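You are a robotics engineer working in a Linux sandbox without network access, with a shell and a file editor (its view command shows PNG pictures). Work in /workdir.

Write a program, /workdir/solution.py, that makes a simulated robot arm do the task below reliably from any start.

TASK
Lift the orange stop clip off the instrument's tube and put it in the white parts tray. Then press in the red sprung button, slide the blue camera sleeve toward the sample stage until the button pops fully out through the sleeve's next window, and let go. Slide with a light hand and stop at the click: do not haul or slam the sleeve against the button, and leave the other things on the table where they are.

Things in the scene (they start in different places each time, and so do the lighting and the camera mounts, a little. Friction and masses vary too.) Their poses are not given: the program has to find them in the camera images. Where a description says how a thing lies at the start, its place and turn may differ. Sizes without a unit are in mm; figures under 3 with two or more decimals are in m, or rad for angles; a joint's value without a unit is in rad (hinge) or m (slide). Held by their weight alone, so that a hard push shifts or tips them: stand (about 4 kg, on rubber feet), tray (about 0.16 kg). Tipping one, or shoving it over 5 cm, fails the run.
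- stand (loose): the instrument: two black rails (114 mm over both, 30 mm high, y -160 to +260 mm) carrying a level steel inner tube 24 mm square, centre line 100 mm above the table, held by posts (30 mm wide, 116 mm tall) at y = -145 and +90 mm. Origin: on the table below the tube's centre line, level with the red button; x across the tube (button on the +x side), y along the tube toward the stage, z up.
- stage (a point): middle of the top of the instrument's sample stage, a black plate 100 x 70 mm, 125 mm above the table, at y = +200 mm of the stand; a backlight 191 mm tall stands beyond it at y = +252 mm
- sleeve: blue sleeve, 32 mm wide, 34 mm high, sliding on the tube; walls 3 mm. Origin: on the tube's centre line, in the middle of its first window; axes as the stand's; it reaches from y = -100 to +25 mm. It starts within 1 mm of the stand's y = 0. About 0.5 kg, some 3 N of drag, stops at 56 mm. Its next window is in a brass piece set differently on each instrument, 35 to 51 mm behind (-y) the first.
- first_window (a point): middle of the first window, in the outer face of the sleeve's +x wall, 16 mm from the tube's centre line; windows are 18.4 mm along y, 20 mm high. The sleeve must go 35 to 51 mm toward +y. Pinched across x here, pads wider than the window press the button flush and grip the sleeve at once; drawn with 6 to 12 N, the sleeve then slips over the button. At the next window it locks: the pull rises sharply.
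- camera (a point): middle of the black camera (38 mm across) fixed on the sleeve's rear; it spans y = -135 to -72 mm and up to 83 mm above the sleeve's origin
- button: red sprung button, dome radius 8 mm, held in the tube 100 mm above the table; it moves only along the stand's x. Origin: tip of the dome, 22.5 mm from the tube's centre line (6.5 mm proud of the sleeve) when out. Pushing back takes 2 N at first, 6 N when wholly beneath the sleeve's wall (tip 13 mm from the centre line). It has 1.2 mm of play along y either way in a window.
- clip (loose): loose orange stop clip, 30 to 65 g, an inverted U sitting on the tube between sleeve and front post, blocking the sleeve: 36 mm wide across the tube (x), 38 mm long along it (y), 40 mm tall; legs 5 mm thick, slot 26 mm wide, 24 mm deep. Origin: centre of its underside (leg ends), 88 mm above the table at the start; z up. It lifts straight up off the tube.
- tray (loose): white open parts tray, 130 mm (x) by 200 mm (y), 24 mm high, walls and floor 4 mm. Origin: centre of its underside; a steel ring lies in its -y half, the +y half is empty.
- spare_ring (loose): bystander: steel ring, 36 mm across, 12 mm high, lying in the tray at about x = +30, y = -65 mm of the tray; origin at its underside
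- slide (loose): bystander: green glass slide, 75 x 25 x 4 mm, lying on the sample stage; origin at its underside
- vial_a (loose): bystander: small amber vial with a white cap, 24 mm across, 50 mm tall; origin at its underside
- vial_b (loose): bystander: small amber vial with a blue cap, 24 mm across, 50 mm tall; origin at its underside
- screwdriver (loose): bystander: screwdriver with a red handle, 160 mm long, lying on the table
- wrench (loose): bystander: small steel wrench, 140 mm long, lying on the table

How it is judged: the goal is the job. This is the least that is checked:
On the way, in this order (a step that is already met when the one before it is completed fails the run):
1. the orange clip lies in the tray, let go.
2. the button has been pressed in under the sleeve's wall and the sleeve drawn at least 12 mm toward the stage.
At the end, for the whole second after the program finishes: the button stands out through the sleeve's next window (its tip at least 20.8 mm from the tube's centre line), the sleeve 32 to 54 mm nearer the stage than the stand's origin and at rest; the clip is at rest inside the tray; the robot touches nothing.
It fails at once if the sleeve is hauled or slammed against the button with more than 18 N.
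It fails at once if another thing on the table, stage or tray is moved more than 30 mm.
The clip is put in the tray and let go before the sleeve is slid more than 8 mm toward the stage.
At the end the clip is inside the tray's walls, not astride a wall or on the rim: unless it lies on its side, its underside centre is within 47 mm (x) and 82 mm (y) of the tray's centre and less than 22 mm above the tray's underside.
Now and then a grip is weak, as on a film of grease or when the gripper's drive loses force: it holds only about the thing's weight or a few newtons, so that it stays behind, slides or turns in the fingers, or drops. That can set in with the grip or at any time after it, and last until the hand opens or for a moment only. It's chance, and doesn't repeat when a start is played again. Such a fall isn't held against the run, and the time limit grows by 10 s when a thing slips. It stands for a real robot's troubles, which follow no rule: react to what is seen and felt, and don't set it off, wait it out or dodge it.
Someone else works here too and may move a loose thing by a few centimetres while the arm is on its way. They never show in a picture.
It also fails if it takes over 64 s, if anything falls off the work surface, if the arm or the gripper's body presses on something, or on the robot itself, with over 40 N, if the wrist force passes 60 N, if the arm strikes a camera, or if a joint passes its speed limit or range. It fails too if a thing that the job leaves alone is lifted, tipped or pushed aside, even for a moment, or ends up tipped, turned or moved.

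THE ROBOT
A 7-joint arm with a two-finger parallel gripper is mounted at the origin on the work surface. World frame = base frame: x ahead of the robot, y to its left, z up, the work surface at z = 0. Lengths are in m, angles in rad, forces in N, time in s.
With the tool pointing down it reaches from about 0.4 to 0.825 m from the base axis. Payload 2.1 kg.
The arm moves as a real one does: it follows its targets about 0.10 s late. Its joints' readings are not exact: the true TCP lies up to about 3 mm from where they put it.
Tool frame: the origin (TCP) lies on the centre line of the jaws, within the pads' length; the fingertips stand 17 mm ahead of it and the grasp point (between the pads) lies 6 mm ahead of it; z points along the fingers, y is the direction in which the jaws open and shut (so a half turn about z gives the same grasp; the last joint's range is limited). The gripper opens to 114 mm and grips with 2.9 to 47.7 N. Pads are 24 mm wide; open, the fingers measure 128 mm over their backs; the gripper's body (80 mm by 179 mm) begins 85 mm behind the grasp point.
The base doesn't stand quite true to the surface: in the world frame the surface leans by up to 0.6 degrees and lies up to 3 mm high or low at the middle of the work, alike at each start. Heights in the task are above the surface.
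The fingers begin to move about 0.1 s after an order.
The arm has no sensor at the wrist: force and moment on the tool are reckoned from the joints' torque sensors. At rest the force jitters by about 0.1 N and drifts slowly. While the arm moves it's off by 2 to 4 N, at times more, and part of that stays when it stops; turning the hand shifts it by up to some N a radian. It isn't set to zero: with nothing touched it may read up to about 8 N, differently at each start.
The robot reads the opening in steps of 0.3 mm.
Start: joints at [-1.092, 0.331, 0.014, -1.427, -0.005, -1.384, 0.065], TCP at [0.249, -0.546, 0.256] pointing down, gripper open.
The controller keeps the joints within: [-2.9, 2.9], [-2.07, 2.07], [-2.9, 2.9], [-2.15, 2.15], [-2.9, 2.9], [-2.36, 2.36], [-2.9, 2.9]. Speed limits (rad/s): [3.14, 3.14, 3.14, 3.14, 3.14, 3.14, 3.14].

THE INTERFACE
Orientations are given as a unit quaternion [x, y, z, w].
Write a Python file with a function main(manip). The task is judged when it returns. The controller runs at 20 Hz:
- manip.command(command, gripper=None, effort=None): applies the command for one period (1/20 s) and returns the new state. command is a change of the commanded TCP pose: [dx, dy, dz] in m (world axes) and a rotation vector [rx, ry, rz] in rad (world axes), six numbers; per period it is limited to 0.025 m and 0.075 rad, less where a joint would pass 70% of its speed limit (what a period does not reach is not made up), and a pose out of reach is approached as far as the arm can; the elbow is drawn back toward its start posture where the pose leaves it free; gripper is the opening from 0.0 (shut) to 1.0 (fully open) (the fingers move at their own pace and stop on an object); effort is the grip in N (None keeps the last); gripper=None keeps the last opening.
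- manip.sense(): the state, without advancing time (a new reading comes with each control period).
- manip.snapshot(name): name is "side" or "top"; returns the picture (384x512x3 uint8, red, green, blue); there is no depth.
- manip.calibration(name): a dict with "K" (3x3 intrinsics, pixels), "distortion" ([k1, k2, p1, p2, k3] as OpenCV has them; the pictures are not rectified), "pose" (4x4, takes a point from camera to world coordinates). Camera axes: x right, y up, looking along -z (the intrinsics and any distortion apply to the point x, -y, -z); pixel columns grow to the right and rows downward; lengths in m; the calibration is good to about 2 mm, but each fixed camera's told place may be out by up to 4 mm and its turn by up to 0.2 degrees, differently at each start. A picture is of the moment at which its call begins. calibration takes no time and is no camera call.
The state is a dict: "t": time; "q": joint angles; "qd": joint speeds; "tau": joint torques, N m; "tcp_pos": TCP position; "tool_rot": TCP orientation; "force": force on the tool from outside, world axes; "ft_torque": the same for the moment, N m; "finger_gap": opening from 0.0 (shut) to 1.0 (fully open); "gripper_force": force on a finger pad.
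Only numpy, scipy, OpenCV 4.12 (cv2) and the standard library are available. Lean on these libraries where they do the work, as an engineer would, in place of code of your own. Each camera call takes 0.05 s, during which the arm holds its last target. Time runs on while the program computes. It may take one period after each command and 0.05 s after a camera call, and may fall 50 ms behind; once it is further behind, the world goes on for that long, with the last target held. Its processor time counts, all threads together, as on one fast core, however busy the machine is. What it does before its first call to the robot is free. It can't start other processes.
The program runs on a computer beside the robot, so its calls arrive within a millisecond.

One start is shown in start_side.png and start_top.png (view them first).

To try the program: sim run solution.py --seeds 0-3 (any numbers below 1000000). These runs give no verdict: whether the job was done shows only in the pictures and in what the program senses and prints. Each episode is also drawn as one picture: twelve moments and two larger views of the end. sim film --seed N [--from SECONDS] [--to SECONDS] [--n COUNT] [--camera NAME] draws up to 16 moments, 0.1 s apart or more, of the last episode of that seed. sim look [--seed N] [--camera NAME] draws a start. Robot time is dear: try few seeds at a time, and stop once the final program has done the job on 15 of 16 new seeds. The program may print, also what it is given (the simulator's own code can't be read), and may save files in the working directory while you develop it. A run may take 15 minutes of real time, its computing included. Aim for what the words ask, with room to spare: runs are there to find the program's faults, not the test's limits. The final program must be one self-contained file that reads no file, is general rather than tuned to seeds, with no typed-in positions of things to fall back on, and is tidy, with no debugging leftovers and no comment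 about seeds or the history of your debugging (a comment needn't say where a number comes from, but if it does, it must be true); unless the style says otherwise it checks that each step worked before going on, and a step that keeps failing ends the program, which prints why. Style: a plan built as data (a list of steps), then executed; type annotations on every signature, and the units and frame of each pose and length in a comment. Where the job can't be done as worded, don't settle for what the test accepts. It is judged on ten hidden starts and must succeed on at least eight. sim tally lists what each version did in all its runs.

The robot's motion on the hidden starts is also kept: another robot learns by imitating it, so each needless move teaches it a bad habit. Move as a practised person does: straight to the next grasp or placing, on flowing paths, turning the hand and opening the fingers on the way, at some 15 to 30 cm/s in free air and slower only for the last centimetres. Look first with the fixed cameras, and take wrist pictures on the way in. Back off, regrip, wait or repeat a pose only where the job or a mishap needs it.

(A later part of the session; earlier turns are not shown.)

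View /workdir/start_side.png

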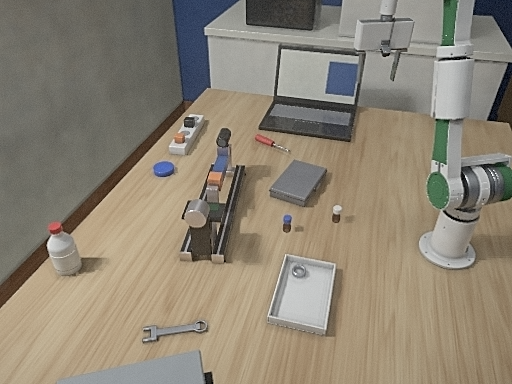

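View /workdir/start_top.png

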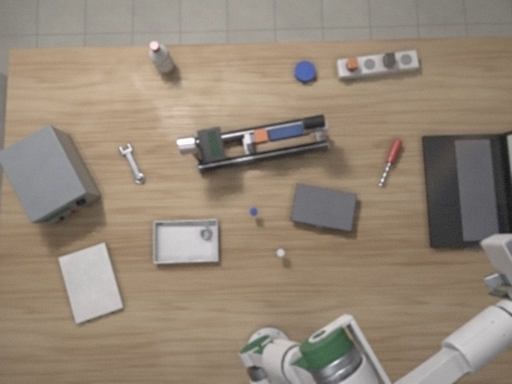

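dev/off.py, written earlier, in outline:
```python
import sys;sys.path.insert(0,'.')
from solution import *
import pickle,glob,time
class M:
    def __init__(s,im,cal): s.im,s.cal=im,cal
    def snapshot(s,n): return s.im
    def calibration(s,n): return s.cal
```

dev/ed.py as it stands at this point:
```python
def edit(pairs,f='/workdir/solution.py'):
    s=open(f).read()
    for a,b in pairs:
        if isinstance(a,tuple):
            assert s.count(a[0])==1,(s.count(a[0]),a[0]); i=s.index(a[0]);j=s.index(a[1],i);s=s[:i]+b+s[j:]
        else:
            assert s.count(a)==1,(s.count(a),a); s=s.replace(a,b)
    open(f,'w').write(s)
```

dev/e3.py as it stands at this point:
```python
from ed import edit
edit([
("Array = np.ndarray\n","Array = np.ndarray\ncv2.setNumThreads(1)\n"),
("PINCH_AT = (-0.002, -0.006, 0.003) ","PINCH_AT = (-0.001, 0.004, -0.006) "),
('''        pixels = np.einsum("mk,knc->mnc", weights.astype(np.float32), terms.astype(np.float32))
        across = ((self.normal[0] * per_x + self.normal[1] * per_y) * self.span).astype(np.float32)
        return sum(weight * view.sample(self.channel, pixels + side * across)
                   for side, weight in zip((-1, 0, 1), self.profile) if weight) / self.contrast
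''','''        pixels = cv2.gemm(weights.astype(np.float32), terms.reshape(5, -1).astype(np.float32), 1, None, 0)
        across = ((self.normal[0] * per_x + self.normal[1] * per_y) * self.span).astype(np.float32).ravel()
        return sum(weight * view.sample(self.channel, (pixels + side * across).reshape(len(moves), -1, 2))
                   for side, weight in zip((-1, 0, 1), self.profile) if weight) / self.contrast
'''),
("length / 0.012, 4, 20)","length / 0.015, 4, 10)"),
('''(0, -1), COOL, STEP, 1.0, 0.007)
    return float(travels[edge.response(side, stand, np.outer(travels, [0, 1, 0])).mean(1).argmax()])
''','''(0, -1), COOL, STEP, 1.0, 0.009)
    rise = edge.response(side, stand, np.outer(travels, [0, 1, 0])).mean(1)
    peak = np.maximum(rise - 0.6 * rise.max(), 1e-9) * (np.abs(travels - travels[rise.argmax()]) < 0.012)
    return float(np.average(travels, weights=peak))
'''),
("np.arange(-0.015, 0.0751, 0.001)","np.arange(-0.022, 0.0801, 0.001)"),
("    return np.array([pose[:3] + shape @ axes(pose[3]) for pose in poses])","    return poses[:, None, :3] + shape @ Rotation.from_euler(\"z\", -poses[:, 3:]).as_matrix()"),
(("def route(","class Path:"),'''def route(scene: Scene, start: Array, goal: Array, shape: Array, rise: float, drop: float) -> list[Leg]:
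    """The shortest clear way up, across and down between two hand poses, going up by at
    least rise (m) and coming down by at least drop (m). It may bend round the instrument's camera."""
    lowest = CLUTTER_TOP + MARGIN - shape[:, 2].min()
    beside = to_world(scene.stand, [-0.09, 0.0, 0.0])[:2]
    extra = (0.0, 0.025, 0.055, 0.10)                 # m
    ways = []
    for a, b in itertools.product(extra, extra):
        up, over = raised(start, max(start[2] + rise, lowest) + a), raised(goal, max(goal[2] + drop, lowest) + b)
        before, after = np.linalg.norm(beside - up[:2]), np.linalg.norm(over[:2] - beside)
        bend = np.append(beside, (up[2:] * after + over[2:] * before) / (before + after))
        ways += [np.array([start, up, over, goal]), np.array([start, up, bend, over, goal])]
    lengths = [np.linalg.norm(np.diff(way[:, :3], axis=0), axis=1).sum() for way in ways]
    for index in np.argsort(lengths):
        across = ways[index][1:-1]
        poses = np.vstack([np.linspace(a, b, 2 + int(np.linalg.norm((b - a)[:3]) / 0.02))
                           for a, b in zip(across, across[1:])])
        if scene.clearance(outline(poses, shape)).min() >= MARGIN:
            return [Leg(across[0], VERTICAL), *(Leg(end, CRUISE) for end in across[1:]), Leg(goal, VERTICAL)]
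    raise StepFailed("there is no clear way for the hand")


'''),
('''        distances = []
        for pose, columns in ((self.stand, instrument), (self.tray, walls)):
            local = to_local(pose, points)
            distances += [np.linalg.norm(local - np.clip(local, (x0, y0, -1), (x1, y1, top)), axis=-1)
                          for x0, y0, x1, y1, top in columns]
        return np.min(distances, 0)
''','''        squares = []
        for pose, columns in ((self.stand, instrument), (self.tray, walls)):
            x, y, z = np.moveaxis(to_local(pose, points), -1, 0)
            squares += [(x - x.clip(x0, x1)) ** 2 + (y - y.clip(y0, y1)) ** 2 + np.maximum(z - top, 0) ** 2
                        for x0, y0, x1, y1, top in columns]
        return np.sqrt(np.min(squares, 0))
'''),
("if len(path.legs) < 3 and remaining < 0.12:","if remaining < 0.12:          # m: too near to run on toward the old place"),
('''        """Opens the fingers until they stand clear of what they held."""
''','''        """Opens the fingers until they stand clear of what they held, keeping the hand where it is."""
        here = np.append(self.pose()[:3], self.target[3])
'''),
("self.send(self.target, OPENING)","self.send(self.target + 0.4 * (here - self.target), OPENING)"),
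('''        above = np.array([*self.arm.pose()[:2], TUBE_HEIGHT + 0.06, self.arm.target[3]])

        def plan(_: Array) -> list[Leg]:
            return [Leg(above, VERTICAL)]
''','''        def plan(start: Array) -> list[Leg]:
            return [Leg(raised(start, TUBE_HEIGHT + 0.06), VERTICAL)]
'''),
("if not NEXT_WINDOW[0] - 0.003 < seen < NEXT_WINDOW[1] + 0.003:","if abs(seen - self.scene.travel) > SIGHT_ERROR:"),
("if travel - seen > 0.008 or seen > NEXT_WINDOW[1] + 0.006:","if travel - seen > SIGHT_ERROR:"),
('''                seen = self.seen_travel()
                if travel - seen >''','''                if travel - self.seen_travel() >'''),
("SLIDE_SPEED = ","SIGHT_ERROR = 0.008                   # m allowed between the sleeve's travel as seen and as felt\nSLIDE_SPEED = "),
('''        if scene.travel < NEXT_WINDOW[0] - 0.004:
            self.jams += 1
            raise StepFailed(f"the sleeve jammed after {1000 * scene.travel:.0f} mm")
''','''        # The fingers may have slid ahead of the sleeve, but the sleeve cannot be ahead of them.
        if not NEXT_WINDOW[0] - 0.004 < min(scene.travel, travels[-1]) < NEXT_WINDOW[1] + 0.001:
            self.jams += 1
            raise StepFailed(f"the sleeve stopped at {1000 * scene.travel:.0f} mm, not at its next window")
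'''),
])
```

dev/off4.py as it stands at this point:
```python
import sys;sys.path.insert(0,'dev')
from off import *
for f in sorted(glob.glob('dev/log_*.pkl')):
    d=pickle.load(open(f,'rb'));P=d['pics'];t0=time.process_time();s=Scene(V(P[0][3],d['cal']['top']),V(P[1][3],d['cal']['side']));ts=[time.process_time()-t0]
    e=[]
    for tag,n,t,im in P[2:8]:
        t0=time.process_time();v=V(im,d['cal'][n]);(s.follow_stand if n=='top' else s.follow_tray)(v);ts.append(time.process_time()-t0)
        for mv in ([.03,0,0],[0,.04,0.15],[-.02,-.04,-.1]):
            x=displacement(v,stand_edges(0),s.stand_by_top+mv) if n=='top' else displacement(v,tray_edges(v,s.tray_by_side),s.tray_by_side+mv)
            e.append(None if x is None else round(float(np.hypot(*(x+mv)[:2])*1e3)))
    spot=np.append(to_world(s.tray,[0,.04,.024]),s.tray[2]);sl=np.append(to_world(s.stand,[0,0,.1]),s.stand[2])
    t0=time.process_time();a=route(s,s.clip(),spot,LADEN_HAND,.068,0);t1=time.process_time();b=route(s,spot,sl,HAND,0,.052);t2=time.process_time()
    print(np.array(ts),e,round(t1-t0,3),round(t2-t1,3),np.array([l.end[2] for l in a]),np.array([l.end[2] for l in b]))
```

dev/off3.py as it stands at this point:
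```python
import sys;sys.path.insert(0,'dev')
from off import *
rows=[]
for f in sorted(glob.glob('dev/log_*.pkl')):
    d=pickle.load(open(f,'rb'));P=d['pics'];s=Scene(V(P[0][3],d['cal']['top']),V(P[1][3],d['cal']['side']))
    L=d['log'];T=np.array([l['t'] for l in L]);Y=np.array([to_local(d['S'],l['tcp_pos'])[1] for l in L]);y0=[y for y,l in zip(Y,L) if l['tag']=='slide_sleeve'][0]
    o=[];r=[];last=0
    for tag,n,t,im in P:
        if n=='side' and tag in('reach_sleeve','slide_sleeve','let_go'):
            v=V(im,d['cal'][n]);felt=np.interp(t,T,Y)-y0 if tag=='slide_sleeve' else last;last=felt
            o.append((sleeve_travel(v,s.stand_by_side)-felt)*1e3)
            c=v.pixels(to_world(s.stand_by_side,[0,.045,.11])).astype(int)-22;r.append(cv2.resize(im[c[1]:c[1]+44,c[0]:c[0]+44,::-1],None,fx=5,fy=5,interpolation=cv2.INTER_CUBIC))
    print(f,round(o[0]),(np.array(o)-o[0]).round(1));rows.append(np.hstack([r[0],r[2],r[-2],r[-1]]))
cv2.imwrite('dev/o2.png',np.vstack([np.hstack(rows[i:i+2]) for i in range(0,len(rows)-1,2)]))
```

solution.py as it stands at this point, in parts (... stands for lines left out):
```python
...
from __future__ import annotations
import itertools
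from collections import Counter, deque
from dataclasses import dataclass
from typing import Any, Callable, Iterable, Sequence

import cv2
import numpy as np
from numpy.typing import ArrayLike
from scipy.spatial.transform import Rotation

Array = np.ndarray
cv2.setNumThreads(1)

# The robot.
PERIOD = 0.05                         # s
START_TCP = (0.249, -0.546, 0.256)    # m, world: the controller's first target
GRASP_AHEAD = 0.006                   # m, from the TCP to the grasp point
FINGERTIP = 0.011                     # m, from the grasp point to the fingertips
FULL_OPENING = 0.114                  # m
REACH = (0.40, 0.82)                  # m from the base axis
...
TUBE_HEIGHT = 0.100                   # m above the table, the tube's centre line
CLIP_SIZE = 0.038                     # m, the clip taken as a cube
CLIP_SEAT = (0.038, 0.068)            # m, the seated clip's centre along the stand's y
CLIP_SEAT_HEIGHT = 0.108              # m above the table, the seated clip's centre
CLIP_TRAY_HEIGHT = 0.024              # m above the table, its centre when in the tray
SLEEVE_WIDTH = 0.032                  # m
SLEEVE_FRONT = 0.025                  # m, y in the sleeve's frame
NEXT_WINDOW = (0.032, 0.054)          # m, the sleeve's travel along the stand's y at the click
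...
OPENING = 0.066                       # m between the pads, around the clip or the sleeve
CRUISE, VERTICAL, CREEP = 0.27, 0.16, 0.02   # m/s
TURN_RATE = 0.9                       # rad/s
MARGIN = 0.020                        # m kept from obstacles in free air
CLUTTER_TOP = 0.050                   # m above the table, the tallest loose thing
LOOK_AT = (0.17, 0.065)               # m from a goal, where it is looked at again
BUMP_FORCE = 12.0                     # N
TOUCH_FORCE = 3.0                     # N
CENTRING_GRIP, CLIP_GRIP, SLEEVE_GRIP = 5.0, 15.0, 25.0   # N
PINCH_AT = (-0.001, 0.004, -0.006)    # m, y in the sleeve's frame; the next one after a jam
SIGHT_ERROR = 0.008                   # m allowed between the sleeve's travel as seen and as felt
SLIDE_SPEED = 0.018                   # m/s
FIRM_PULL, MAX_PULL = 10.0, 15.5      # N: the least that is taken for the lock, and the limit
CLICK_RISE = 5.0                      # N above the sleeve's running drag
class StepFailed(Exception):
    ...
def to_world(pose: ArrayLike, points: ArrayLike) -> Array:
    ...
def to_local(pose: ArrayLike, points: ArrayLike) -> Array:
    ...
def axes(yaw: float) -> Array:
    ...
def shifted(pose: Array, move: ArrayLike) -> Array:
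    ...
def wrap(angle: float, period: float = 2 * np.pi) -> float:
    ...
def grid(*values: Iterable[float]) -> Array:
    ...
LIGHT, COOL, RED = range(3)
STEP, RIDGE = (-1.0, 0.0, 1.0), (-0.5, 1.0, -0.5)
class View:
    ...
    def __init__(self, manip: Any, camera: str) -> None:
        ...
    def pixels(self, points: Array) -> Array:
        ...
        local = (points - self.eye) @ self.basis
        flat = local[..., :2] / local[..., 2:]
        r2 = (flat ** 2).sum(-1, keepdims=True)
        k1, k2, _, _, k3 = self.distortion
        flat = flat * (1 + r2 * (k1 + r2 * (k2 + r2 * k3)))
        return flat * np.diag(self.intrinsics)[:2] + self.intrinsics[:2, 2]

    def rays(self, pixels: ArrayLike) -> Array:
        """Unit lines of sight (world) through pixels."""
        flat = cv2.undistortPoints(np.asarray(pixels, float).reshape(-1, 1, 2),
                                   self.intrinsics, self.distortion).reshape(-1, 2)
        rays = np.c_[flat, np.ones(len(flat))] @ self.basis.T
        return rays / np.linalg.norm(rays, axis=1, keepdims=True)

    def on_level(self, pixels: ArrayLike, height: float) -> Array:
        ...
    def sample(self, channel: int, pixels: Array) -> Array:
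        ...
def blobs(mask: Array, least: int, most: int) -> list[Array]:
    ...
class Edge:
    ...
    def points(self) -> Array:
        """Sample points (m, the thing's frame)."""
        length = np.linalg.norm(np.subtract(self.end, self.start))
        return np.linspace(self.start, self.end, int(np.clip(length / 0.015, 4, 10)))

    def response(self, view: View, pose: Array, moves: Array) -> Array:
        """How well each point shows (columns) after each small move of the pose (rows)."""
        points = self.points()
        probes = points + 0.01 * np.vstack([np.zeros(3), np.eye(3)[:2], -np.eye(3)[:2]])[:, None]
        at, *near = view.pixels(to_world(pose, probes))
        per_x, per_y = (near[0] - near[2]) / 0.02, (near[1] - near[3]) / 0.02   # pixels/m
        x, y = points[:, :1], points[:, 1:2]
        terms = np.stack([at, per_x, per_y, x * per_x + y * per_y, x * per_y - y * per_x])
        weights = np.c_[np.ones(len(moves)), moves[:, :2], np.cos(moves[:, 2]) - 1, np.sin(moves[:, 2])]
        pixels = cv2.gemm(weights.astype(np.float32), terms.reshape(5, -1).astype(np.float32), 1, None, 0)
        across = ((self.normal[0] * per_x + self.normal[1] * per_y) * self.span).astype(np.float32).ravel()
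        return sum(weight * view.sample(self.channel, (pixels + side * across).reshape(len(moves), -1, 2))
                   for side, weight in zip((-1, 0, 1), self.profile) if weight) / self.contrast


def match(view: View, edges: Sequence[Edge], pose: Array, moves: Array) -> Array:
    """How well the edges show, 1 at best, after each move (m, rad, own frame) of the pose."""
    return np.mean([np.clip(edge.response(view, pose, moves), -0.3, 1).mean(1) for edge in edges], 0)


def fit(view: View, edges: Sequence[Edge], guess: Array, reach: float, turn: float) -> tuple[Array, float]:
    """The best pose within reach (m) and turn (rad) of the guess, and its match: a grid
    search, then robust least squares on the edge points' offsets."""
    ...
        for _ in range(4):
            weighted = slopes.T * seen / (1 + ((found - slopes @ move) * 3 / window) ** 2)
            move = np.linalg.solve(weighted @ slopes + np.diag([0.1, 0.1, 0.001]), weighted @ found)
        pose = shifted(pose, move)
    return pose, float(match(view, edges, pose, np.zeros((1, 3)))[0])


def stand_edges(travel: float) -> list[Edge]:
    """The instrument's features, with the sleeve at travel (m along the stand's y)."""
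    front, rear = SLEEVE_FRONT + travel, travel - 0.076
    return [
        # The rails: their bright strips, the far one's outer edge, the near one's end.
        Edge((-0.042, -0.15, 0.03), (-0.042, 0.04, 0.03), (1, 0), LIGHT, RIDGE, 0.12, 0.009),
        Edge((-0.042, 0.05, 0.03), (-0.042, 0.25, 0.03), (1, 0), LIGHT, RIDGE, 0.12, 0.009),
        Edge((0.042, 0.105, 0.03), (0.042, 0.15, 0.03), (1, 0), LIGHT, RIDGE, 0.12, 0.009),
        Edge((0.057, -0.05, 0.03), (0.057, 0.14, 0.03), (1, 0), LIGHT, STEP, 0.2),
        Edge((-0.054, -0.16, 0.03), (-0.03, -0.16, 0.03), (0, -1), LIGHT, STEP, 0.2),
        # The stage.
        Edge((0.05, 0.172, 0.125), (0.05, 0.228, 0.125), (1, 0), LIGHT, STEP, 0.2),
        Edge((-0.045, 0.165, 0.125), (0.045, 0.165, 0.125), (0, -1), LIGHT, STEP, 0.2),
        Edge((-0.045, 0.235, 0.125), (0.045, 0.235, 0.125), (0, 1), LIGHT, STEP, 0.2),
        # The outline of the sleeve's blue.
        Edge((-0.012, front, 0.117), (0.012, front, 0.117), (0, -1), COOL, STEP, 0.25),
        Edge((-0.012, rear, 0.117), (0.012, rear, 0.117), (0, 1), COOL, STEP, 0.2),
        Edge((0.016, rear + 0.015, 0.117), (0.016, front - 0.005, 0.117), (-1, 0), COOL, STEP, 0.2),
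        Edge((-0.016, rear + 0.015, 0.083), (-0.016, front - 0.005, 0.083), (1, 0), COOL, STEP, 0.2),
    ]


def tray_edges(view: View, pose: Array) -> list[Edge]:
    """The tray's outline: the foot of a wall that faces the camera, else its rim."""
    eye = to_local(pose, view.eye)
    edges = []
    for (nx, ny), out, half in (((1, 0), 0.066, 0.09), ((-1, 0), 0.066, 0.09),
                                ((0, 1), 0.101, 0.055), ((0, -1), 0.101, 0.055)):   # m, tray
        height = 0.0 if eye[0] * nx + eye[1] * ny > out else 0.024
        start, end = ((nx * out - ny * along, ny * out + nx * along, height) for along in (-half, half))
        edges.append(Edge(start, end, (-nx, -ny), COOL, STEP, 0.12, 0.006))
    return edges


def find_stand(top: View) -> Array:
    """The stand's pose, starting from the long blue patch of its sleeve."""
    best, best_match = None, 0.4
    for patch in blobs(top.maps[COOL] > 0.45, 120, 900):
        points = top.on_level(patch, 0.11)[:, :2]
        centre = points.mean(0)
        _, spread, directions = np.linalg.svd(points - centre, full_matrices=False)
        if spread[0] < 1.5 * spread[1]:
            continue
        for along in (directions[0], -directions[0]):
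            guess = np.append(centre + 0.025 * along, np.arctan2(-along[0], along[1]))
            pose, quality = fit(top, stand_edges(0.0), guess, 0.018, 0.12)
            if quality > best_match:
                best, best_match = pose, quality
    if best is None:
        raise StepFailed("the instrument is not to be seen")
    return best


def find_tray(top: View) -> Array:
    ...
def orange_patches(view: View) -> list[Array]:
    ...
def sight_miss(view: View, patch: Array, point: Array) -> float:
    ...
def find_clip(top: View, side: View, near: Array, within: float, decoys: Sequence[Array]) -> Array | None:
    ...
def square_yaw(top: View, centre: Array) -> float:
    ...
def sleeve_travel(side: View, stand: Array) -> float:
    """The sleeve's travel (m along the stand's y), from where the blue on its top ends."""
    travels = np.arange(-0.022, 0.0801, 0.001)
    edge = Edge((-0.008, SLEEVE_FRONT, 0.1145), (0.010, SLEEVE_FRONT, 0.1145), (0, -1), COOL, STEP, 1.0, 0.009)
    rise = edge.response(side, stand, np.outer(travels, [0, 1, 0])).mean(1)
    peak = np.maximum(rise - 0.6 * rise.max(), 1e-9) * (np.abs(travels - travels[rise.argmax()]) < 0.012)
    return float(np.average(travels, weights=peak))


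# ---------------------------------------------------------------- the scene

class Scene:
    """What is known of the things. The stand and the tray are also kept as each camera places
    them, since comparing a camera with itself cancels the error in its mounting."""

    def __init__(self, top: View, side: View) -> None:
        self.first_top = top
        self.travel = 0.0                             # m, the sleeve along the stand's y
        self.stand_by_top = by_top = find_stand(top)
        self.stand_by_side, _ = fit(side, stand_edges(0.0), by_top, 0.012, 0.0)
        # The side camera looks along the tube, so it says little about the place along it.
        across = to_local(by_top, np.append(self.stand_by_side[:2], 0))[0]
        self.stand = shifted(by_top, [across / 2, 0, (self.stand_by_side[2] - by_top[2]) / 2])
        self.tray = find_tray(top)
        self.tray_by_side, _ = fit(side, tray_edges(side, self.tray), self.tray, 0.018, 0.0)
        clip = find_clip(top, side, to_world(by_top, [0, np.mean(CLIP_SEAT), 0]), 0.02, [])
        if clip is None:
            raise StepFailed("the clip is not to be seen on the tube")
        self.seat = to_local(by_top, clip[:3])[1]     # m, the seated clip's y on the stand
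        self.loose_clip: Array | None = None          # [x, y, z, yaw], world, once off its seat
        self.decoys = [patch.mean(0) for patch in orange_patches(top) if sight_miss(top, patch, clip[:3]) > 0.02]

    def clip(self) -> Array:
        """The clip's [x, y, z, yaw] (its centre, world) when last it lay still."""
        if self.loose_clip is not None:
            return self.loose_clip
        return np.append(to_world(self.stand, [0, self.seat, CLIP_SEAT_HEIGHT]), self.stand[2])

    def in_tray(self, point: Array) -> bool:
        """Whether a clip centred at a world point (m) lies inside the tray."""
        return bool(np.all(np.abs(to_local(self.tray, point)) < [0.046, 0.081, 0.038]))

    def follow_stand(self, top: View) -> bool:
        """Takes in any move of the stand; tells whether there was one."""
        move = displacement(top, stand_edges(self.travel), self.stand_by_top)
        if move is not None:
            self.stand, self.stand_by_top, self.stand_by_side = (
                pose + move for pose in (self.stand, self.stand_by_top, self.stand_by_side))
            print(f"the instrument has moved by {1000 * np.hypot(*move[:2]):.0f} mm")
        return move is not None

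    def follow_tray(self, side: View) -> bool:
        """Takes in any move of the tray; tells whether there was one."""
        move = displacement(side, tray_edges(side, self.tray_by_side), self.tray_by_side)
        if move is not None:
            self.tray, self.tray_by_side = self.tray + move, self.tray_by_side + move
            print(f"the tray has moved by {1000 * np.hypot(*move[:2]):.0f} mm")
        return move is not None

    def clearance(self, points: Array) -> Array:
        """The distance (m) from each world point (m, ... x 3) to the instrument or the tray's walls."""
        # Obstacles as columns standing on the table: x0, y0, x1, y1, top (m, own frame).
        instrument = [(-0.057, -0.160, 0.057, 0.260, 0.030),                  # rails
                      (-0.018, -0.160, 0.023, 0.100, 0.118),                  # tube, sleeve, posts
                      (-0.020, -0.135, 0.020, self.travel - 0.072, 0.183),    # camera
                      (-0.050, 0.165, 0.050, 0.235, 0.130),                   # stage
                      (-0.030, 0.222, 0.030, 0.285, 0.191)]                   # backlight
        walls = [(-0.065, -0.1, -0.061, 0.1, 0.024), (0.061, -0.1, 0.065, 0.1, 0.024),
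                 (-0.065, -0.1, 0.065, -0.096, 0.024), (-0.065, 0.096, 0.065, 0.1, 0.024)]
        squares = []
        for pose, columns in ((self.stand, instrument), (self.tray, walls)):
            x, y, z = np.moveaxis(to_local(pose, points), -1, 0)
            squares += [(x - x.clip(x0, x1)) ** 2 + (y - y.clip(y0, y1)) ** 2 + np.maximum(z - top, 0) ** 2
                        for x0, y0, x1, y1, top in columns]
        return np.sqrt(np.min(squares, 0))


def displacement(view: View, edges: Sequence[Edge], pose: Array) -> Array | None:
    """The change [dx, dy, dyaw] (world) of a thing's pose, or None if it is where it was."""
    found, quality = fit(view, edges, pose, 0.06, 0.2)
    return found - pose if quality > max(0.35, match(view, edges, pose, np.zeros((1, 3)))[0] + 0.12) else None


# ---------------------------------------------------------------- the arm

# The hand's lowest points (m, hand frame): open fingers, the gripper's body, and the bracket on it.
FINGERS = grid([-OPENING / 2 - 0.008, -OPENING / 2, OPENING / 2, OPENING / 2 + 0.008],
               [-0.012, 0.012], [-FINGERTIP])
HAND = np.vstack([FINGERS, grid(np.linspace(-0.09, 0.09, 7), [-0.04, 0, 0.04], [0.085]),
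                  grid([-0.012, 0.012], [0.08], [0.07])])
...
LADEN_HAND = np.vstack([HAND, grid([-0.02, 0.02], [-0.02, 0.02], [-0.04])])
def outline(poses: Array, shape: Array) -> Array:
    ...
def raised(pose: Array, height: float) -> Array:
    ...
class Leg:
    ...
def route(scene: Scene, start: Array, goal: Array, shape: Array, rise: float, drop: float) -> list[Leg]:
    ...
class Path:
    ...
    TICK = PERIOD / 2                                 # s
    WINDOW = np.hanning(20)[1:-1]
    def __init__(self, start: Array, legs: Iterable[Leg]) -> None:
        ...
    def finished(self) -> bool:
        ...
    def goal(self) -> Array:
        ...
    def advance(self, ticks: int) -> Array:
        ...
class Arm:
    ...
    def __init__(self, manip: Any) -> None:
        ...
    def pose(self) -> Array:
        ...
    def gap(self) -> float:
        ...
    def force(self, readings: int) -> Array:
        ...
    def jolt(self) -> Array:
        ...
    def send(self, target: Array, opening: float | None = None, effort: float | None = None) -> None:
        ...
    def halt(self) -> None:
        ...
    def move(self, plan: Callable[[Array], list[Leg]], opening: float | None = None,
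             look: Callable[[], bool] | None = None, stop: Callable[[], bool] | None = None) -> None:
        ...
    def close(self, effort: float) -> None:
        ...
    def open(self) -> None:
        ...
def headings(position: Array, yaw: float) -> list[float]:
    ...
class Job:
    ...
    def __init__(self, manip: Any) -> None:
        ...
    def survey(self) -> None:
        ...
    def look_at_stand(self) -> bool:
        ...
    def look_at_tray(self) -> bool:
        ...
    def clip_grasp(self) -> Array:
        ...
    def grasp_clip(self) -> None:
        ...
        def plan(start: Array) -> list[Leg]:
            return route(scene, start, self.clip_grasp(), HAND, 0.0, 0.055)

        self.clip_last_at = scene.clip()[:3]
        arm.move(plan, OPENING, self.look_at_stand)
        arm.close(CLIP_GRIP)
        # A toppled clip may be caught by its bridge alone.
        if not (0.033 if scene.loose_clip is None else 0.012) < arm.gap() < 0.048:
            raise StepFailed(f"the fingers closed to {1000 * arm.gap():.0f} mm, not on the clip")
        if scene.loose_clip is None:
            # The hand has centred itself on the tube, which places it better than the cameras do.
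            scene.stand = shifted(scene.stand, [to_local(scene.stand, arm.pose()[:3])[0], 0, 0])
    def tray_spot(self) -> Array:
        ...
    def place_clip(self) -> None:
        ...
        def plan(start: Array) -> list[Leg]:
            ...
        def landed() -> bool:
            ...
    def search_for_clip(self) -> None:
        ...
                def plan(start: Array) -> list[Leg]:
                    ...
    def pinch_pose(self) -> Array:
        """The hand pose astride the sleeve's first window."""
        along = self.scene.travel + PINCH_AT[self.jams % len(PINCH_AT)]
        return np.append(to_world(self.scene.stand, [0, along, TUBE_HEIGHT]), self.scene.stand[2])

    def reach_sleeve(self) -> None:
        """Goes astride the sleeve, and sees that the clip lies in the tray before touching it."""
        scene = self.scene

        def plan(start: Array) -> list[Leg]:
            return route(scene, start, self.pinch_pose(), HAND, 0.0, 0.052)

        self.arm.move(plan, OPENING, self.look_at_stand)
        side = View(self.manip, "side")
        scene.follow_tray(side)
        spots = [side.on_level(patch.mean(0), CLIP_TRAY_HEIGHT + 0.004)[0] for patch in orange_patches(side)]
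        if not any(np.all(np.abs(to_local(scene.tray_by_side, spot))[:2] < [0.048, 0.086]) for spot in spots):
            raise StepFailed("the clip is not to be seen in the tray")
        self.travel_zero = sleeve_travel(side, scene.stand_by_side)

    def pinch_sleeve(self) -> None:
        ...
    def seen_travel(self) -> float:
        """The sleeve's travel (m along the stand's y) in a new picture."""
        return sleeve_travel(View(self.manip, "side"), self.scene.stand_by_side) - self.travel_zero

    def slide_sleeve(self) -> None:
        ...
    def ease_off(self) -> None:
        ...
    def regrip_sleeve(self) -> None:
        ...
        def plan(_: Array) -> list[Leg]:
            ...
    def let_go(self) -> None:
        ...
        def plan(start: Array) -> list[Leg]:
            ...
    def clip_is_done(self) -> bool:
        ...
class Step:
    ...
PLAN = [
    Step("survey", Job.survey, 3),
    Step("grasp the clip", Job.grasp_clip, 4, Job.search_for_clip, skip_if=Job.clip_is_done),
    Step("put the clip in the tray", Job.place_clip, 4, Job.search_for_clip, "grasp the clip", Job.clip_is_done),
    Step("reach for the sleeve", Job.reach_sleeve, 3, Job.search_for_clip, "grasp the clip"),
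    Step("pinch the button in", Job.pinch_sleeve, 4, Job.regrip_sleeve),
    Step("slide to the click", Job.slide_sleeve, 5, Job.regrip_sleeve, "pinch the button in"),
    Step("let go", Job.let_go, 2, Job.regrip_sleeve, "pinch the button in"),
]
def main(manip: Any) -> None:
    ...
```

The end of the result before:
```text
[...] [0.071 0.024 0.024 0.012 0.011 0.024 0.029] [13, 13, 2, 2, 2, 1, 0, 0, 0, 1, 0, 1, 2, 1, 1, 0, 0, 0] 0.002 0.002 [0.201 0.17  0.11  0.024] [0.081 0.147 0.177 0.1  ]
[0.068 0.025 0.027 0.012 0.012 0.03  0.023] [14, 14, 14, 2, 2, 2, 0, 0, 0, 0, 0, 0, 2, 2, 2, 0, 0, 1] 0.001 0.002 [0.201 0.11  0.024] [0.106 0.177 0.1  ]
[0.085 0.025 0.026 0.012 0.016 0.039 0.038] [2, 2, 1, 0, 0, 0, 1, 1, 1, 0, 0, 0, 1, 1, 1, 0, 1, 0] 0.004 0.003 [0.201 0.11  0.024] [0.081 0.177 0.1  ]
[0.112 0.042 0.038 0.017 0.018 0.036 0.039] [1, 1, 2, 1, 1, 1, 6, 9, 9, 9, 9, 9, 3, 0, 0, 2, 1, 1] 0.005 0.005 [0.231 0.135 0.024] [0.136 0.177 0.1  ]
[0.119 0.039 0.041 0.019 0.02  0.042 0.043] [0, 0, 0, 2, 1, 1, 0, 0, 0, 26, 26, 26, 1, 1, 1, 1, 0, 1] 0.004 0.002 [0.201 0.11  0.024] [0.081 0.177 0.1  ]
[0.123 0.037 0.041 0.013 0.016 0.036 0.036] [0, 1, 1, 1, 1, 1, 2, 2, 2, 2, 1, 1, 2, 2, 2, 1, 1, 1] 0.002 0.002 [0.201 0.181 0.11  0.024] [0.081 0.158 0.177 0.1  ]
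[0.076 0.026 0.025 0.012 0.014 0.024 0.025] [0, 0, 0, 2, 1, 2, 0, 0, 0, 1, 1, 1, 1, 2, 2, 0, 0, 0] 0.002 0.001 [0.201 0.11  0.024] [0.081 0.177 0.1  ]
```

```bash
cd /workdir; cat > dev/off5.py <<'E'
import sys;sys.path.insert(0,'dev')
from off import *
r=[]
for f,k in (('0.59_-0.10_0.24',5),('0.60_0.00_-0.23',2),('0.63_-0.00_0.12',2),('0.67_-0.08_-0.20',5),('0.65_-0.03_0.19',5),('0.59_-0.10_0.24',6)):
    d=pickle.load(open(f'dev/log_{f}.pkl','rb'));P=d['pics'];s=Scene(V(P[0][3],d['cal']['top']),V(P[1][3],d['cal']['side']))
    tag,n,t,im=P[k];v=V(im,d['cal'][n]);p=s.stand_by_top if n=='top' else s.tray_by_side;E=stand_edges(0) if n=='top' else tray_edges(v,p)
    q,m=fit(v,E,p+[0,.04,.15],.06,.2);print(tag,n,q-p,m,match(v,E,p,Z))
    h=85 if n=='top' else 55;c=v.pixels(to_world(p,[0,.04*(n=='top'),0])).astype(int)-h;k=550/(2*h);o=cv2.resize(im[c[1]:c[1]+2*h,c[0]:c[0]+2*h,::-1],(550,550),interpolation=cv2.INTER_CUBIC)
    for pp,col in((p,(0,255,0)),(q,(0,0,255))):
        for e in E:
            for u in (v.pixels(to_world(pp,e.points()))-c+.5)*k: cv2.circle(o,tuple(u.astype(int)),1,col,-1)
    r.append(o)
cv2.imwrite('dev/o.png',np.vstack([np.hstack(r[:3]),np.hstack(r[3:])]))
E
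python3 dev/off5.py
```

View /workdir/dev/o.png

```text
place_clip side [ 0.    -0.017  0.005] 0.7105858325958252 [0.738]
grasp_clip top [-0.001  0.013 -0.001] 0.5250669121742249 [0.535]
grasp_clip top [0.002 0.014 0.004] 0.5967251658439636 [0.563]
place_clip side [ 0.001 -0.026 -0.02 ] 0.6919390559196472 [0.659]
place_clip side [0.    0.009 0.003] 0.9105013608932495 [0.889]
reach_sleeve top [ 0.    -0.002 -0.001] 0.6248431205749512 [0.615]
```

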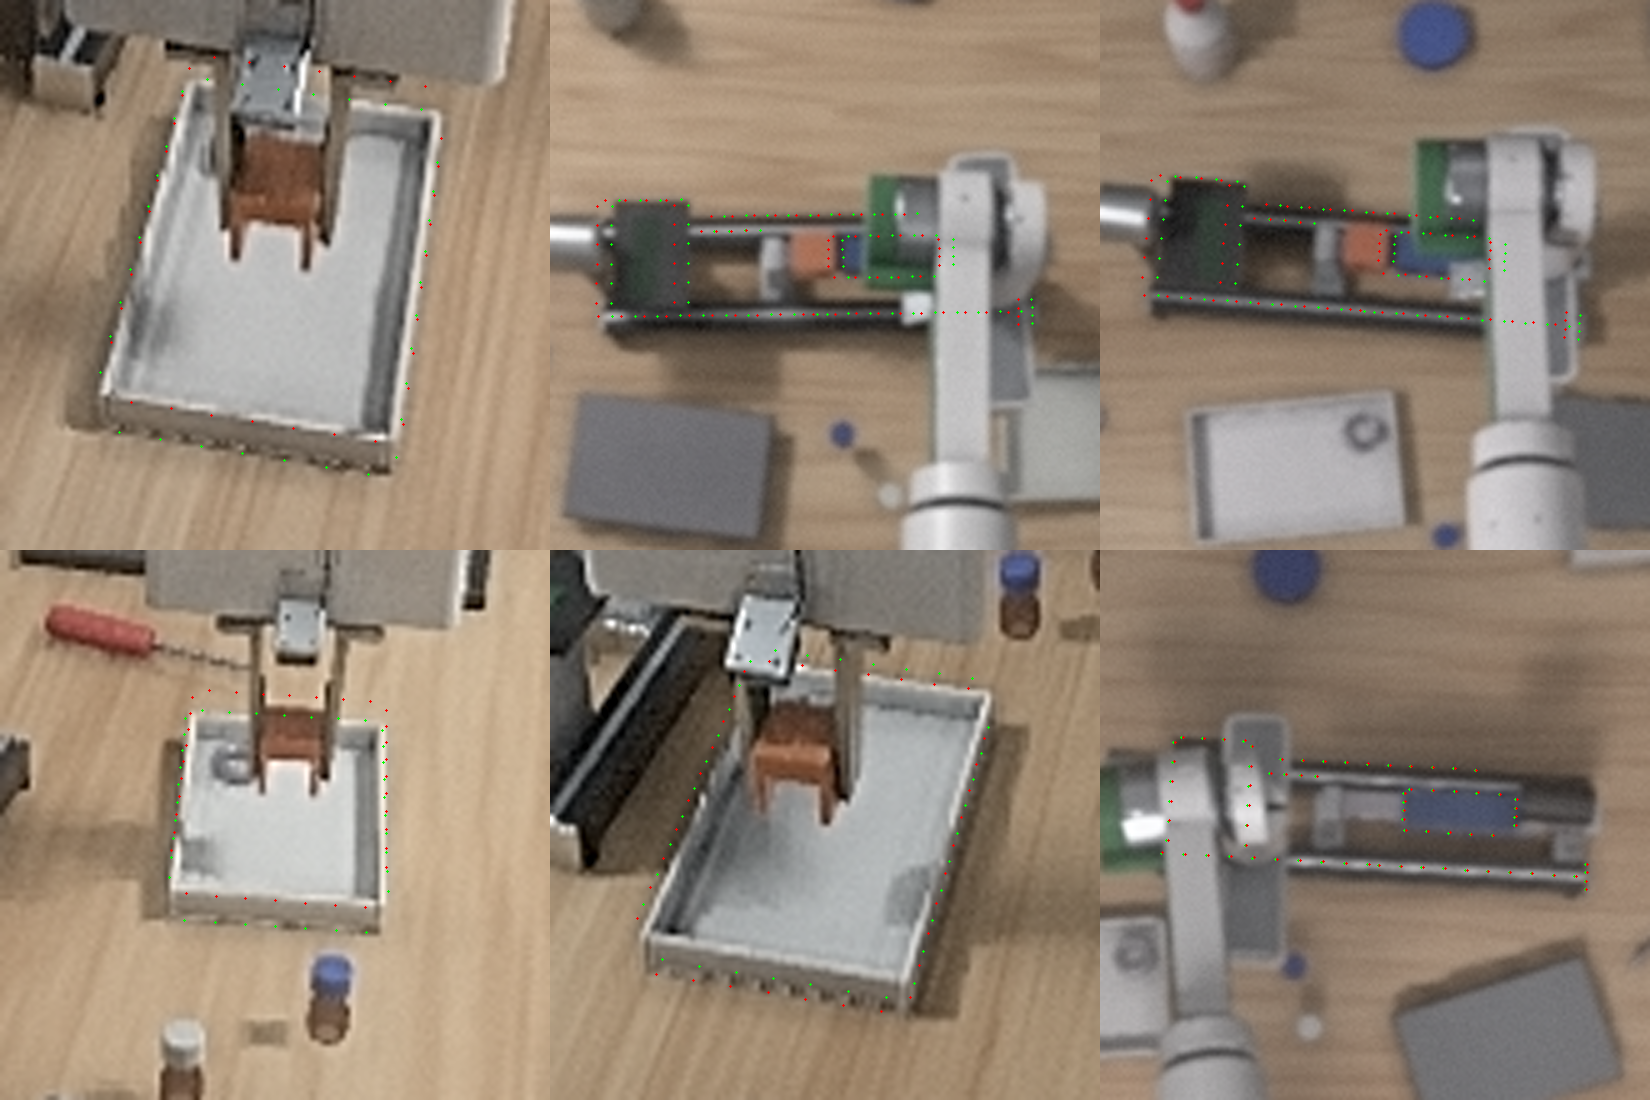

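```bash
cd /workdir; cat > dev/e4.py <<'E'
from ed import edit
edit([
("    def rays(self, pixels","""    def pixels_after(self, pose: Array, points: Array, moves: Array) -> Array:
        \"\"\"Where a thing's points (m, own frame) lie in the picture after each small move
        [dx, dy, dyaw] (m, rad, own frame) of its pose: moves x points x 2, to first order.\"\"\"
        probes = points + 0.01 * np.vstack([np.zeros(3), np.eye(3)[:2], -np.eye(3)[:2]])[:, None]
        at, *near = self.pixels(to_world(pose, probes))
        per_x, per_y = (near[0] - near[2]) / 0.02, (near[1] - near[3]) / 0.02   # pixels/m
        x, y = points[:, :1], points[:, 1:2]
        terms = np.stack([at, per_x, per_y, x * per_x + y * per_y, x * per_y - y * per_x]).reshape(5, -1)
        weights = np.c_[np.ones(len(moves)), moves[:, :2], np.cos(moves[:, 2]) - 1, np.sin(moves[:, 2])]
        return cv2.gemm(weights.astype(np.float32), terms.astype(np.float32), 1, None, 0).reshape(len(moves), -1, 2)

    def rays(self, pixels"""),
(("        points = self.points()\n        probes","\n\ndef match("),'''        points, across = self.points(), np.append(self.normal, 0) * self.span
        return sum(weight * view.sample(self.channel, view.pixels_after(pose, points + side * across, moves))
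                   for side, weight in zip((-1, 0, 1), self.profile) if weight) / self.contrast
'''),
("length / 0.015, 4, 10)","length / 0.012, 4, 20)"),
(("def stand_edges(","def tray_edges("),'''STAND_EDGES = [
    # The rails: their bright strips, the far one's outer edge, the near one's end.
    Edge((-0.042, -0.15, 0.03), (-0.042, 0.04, 0.03), (1, 0), LIGHT, RIDGE, 0.12, 0.009),
    Edge((-0.042, 0.05, 0.03), (-0.042, 0.25, 0.03), (1, 0), LIGHT, RIDGE, 0.12, 0.009),
    Edge((0.042, 0.105, 0.03), (0.042, 0.15, 0.03), (1, 0), LIGHT, RIDGE, 0.12, 0.009),
    Edge((0.057, -0.05, 0.03), (0.057, 0.14, 0.03), (1, 0), LIGHT, STEP, 0.2),
    Edge((-0.054, -0.16, 0.03), (-0.03, -0.16, 0.03), (0, -1), LIGHT, STEP, 0.2),
    # The stage.
    Edge((0.05, 0.172, 0.125), (0.05, 0.228, 0.125), (1, 0), LIGHT, STEP, 0.2),
    Edge((-0.045, 0.165, 0.125), (0.045, 0.165, 0.125), (0, -1), LIGHT, STEP, 0.2),
    Edge((-0.045, 0.235, 0.125), (0.045, 0.235, 0.125), (0, 1), LIGHT, STEP, 0.2),
    # The outline of the sleeve's blue, before it is slid.
    Edge((-0.012, SLEEVE_FRONT, 0.117), (0.012, SLEEVE_FRONT, 0.117), (0, -1), COOL, STEP, 0.25),
    Edge((-0.012, -0.076, 0.117), (0.012, -0.076, 0.117), (0, 1), COOL, STEP, 0.2),
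    Edge((0.016, -0.06, 0.117), (0.016, 0.02, 0.117), (-1, 0), COOL, STEP, 0.2),
    Edge((-0.016, -0.06, 0.083), (-0.016, 0.02, 0.083), (1, 0), COOL, STEP, 0.2),
]

# Level patches whose look is remembered: x0, y0, x1, y1, z (m, own frame).
STAND_PATCHES = [(-0.075, -0.18, -0.02, 0.28, 0.03), (-0.02, -0.14, 0.02, 0.115, 0.118),
                 (-0.06, 0.15, 0.06, 0.29, 0.125)]
TRAY_PATCHES = [(-0.08, -0.125, 0.08, -0.07, 0.012), (-0.08, 0.07, 0.08, 0.125, 0.012),
                (-0.085, -0.1, -0.045, 0.1, 0.012), (0.045, -0.1, 0.085, 0.1, 0.012)]


class Template:
    """How a thing looked to one camera, for noticing that it has moved. Comparing a camera
    with itself cancels its mounting error, and points that the arm hides count only as misses."""

    def __init__(self, view: View, pose: Array, patches: Sequence[tuple[float, ...]]) -> None:
        spread = qmc.Halton(2, scramble=False).random(300 // len(patches))
        self.points = np.vstack([np.c_[qmc.scale(spread, (x0, y0), (x1, y1)), np.full(len(spread), z)]
                                 for x0, y0, x1, y1, z in patches])   # m, own frame
        pixels = view.pixels(to_world(pose, self.points))
        self.light, self.cool = view.sample(LIGHT, pixels), view.sample(COOL, pixels)

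    def misfit(self, view: View, pose: Array, moves: Array) -> Array:
        """The unlikeness, 0 to 1, after each move (m, rad, own frame) of the pose."""
        pixels = view.pixels_after(pose, self.points, moves)
        light, cool = view.sample(LIGHT, pixels), view.sample(COOL, pixels)
        return np.minimum(3 * np.abs(light - self.light) / (light + self.light)
                          + 4 * np.abs(cool - self.cool), 1).mean(1)

    def new_pose(self, view: View, pose: Array) -> Array | None:
        """The thing's pose if it has moved away from the given one, else None."""
        found = pose
        for step, count, turn in ((0.009, 7, 0.06), (0.003, 3, 0.02), (0.001, 2, 0.005)):   # m, each way, rad
            steps = step * np.arange(-count, count + 1)
            moves = grid(steps, steps, turn * np.arange(-3, 4))
            misfits = self.misfit(view, found, moves)
            found = shifted(found, moves[misfits.argmin()])
        far = np.hypot(*(found - pose)[:2]) > 0.003 or abs(found[2] - pose[2]) > 0.03
        return found if far and misfits.min() < self.misfit(view, pose, np.zeros((1, 3)))[0] - 0.04 else None


'''),
("from scipy.spatial.transform import Rotation\n","from scipy.spatial.transform import Rotation\nfrom scipy.stats import qmc\n"),
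("fit(top, stand_edges(0.0), guess","fit(top, STAND_EDGES, guess"),
(("class Scene:","        clip = find_clip(top, side, to_world(by_top"),'''class Scene:
    """What is known of the things."""

    def __init__(self, top: View, side: View) -> None:
        self.first_top = top
        self.travel = 0.0                             # m, the sleeve along the stand's y
        by_top = find_stand(top)
        by_side, _ = fit(side, STAND_EDGES, by_top, 0.012, 0.0)
        # The side camera looks along the tube, so it says little about the place along it.
        across = to_local(by_top, np.append(by_side[:2], 0))[0]
        self.stand = shifted(by_top, [across / 2, 0, (by_side[2] - by_top[2]) / 2])   # pose
        self.tube_x = 0.0                             # m, the stand's x at which the hand felt the tube
        self.tray = find_tray(top)                    # pose
        self.stand_look = Template(top, self.stand, STAND_PATCHES)
        self.tray_look = Template(side, self.tray, TRAY_PATCHES)
'''),
(("    def follow_stand(","    def clearance("),'''    def follow_stand(self, top: View) -> bool:
        """Takes in any move of the stand; tells whether there was one."""
        pose = self.stand_look.new_pose(top, self.stand)
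        if pose is not None:
            print(f"the instrument has moved by {1000 * np.hypot(*(pose - self.stand)[:2]):.0f} mm")
            self.stand = pose
        return pose is not None

    def follow_tray(self, side: View) -> bool:
        """Takes in any move of the tray; tells whether there was one."""
        pose = self.tray_look.new_pose(side, self.tray)
        if pose is not None:
            print(f"the tray has moved by {1000 * np.hypot(*(pose - self.tray)[:2]):.0f} mm")
            self.tray = pose
        return pose is not None

'''),
(("def displacement(","# ---------------------------------------------------------------- the arm"),""),
("[0, self.seat, CLIP_SEAT_HEIGHT]","[self.tube_x, self.seat, CLIP_SEAT_HEIGHT]"),
("scene.stand = shifted(scene.stand, [to_local(scene.stand, arm.pose()[:3])[0], 0, 0])","scene.tube_x = to_local(scene.stand, arm.pose()[:3])[0]"),
('''        along = self.scene.travel + PINCH_AT[self.jams % len(PINCH_AT)]
        return np.append(to_world(self.scene.stand, [0, along, TUBE_HEIGHT]), self.scene.stand[2])''','''        scene = self.scene
        along = scene.travel + PINCH_AT[self.jams % len(PINCH_AT)]
        return np.append(to_world(scene.stand, [scene.tube_x, along, TUBE_HEIGHT]), scene.stand[2])'''),
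("to_local(scene.tray_by_side, spot))[:2] < [0.048, 0.086]","to_local(scene.tray, spot))[:2] < [0.048, 0.088]"),
("sleeve_travel(side, scene.stand_by_side)","sleeve_travel(side, scene.stand)"),
("self.scene.stand_by_side) -","self.scene.stand) -"),
("np.arange(-0.022, 0.0801, 0.001)","np.arange(-0.025, 0.0851, 0.001)"),
])
E
cd dev; python3 e4.py; cd ..; sed -i 's/stand_by_side/stand/g' dev/off3.py; python3 dev/off3.py; cat > dev/off4.py <<'E'
import sys;sys.path.insert(0,'dev')
from off import *
for f in sorted(glob.glob('dev/log_*.pkl')+glob.glob('dev/old/log_*.pkl')):
    d=pickle.load(open(f,'rb'));P=d['pics'];t0=time.process_time();s=Scene(V(P[0][3],d['cal']['top']),V(P[1][3],d['cal']['side']));ts=[time.process_time()-t0]
    e=[]
    for tag,n,t,im in P[2:]:
        if tag in('slide_sleeve','let_go'): break
        t0=time.process_time();v=V(im,d['cal'][n]);(s.follow_stand if n=='top' else s.follow_tray)(v);ts.append(time.process_time()-t0)
        T,p=(s.stand_look,s.stand) if n=='top' else (s.tray_look,s.tray)
        r=[T.new_pose(v,p+mv) for mv in ([.03,0,0],[0,.04,0.15],[-.02,-.04,-.1],[0,.01,0],[0,-.05,0],[.04,.03,0])]
        e.append(n[0]+str(sum(x is None for x in r))+':%.0f/%.1f'%(max(np.hypot(*(x-p)[:2])*1e3 for x in r if x is not None),max(abs(x-p)[2]*57 for x in r if x is not None))+'/%.2f'%T.misfit(v,p,Z)[0])
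    print(round(ts[0],2),round(max(ts[1:]),3),*e)
E
python3 dev/off4.py
```

```text
dev/log_0.59_-0.10_0.24.pkl 0 [ 0.  -1.2  0.6  0.6  1.   2.2]
dev/log_0.60_0.00_-0.23.pkl 0 [0.  0.  0.6 0.8 2.9 3.9 3.8]
dev/log_0.63_-0.00_0.12.pkl 8 [ 0.  -0.4 -1.9  0.3  0.6  0.1]
dev/log_0.63_-0.02_-0.30.pkl 13 [ 0.  -0.2  1.1  0.7  2.   1.4]
dev/log_0.65_-0.03_0.19.pkl 8 [ 0.  -1.3 -1.   0.   0.5  0.9]
dev/log_0.67_-0.08_-0.20.pkl 0 [ 0.  -0.3  0.   0.3  1.9  1.7  1.3]
dev/log_0.67_0.07_-0.32.pkl -8 [0.  1.8 3.9 2.6 4.3 4.4 3. ]
dev/log_0.69_-0.14_0.26.pkl 12 [ 0.  -0.4 -0.9 -0.2  1.4  1.8  1.1]
0.12 0.035 t0:1/0.3/0.35 t0:1/0.3/0.29 s0:0/0.3/0.08 s0:0/0.3/0.20 t0:1/0.3/0.51 t0:2/0.6/0.38 s0:0/0.0/0.06
0.15 0.037 t0:1/0.3/0.31 t0:0/0.0/0.26 s0:1/0.0/0.05 s0:1/0.3/0.19 t0:0/0.0/0.34 t0:0/0.0/0.32 s0:3/0.3/0.24
0.14 0.032 t0:0/0.0/0.34 t0:1/0.0/0.29 s0:1/0.0/0.04 s0:1/0.0/0.22 t0:1/0.3/0.41 t0:0/0.0/0.33 s0:1/0.0/0.03
0.16 0.042 t0:1/0.0/0.35 t0:0/0.0/0.31 s0:0/0.3/0.06 s0:0/0.0/0.16 t0:0/0.0/0.38 t0:1/0.0/0.36 s0:0/0.0/0.08
0.16 0.047 t0:1/0.0/0.26 t0:1/0.0/0.22 s0:0/0.0/0.06 s0:0/0.0/0.22 t0:1/0.3/0.43 t0:1/0.0/0.28 s0:1/0.0/0.05
0.11 0.031 t0:1/0.3/0.36 t0:1/0.0/0.35 s0:1/0.3/0.03 s0:1/0.0/0.16 t0:1/0.6/0.37 t0:1/0.0/0.40 s0:1/0.0/0.05
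0.18 0.032 t0:1/0.3/0.41 t0:1/0.0/0.29 s0:1/0.3/0.19 s0:1/0.0/0.23 t0:1/0.3/0.35 t0:1/0.0/0.32 s0:1/0.3/0.12
0.17 0.036 t0:1/0.0/0.25 t0:1/0.0/0.26 s0:0/0.0/0.05 s0:1/0.0/0.32 t0:1/0.0/0.41 t0:1/0.0/0.34 s0:0/0.0/0.04
0.09 0.02 t0:1/0.3/0.16 t0:1/0.0/0.35 t0:1/0.0/0.24 s0:1/0.0/0.07 s0:1/0.0/0.11 s0:2/0.3/0.28 t0:1/0.0/0.26 t0:1/0.3/0.52 t0:1/0.0/0.31 s0:1/0.0/0.06
0.1 0.029 t0:1/0.0/0.10 t0:1/0.3/0.33 t0:1/0.0/0.30 s0:1/0.0/0.04 s0:1/0.0/0.05 s0:1/0.0/0.29 t0:0/0.0/0.23 t0:1/0.0/0.42 t0:1/0.3/0.35 s0:1/0.0/0.05
0.18 0.032 t0:1/0.0/0.07 t0:1/0.0/0.30 t0:1/0.0/0.28 s0:0/0.0/0.02 s0:1/0.0/0.04 s0:1/0.0/0.17 t0:1/0.0/0.12 t0:1/0.3/0.37 t0:1/0.0/0.34 s0:1/0.0/0.04
```

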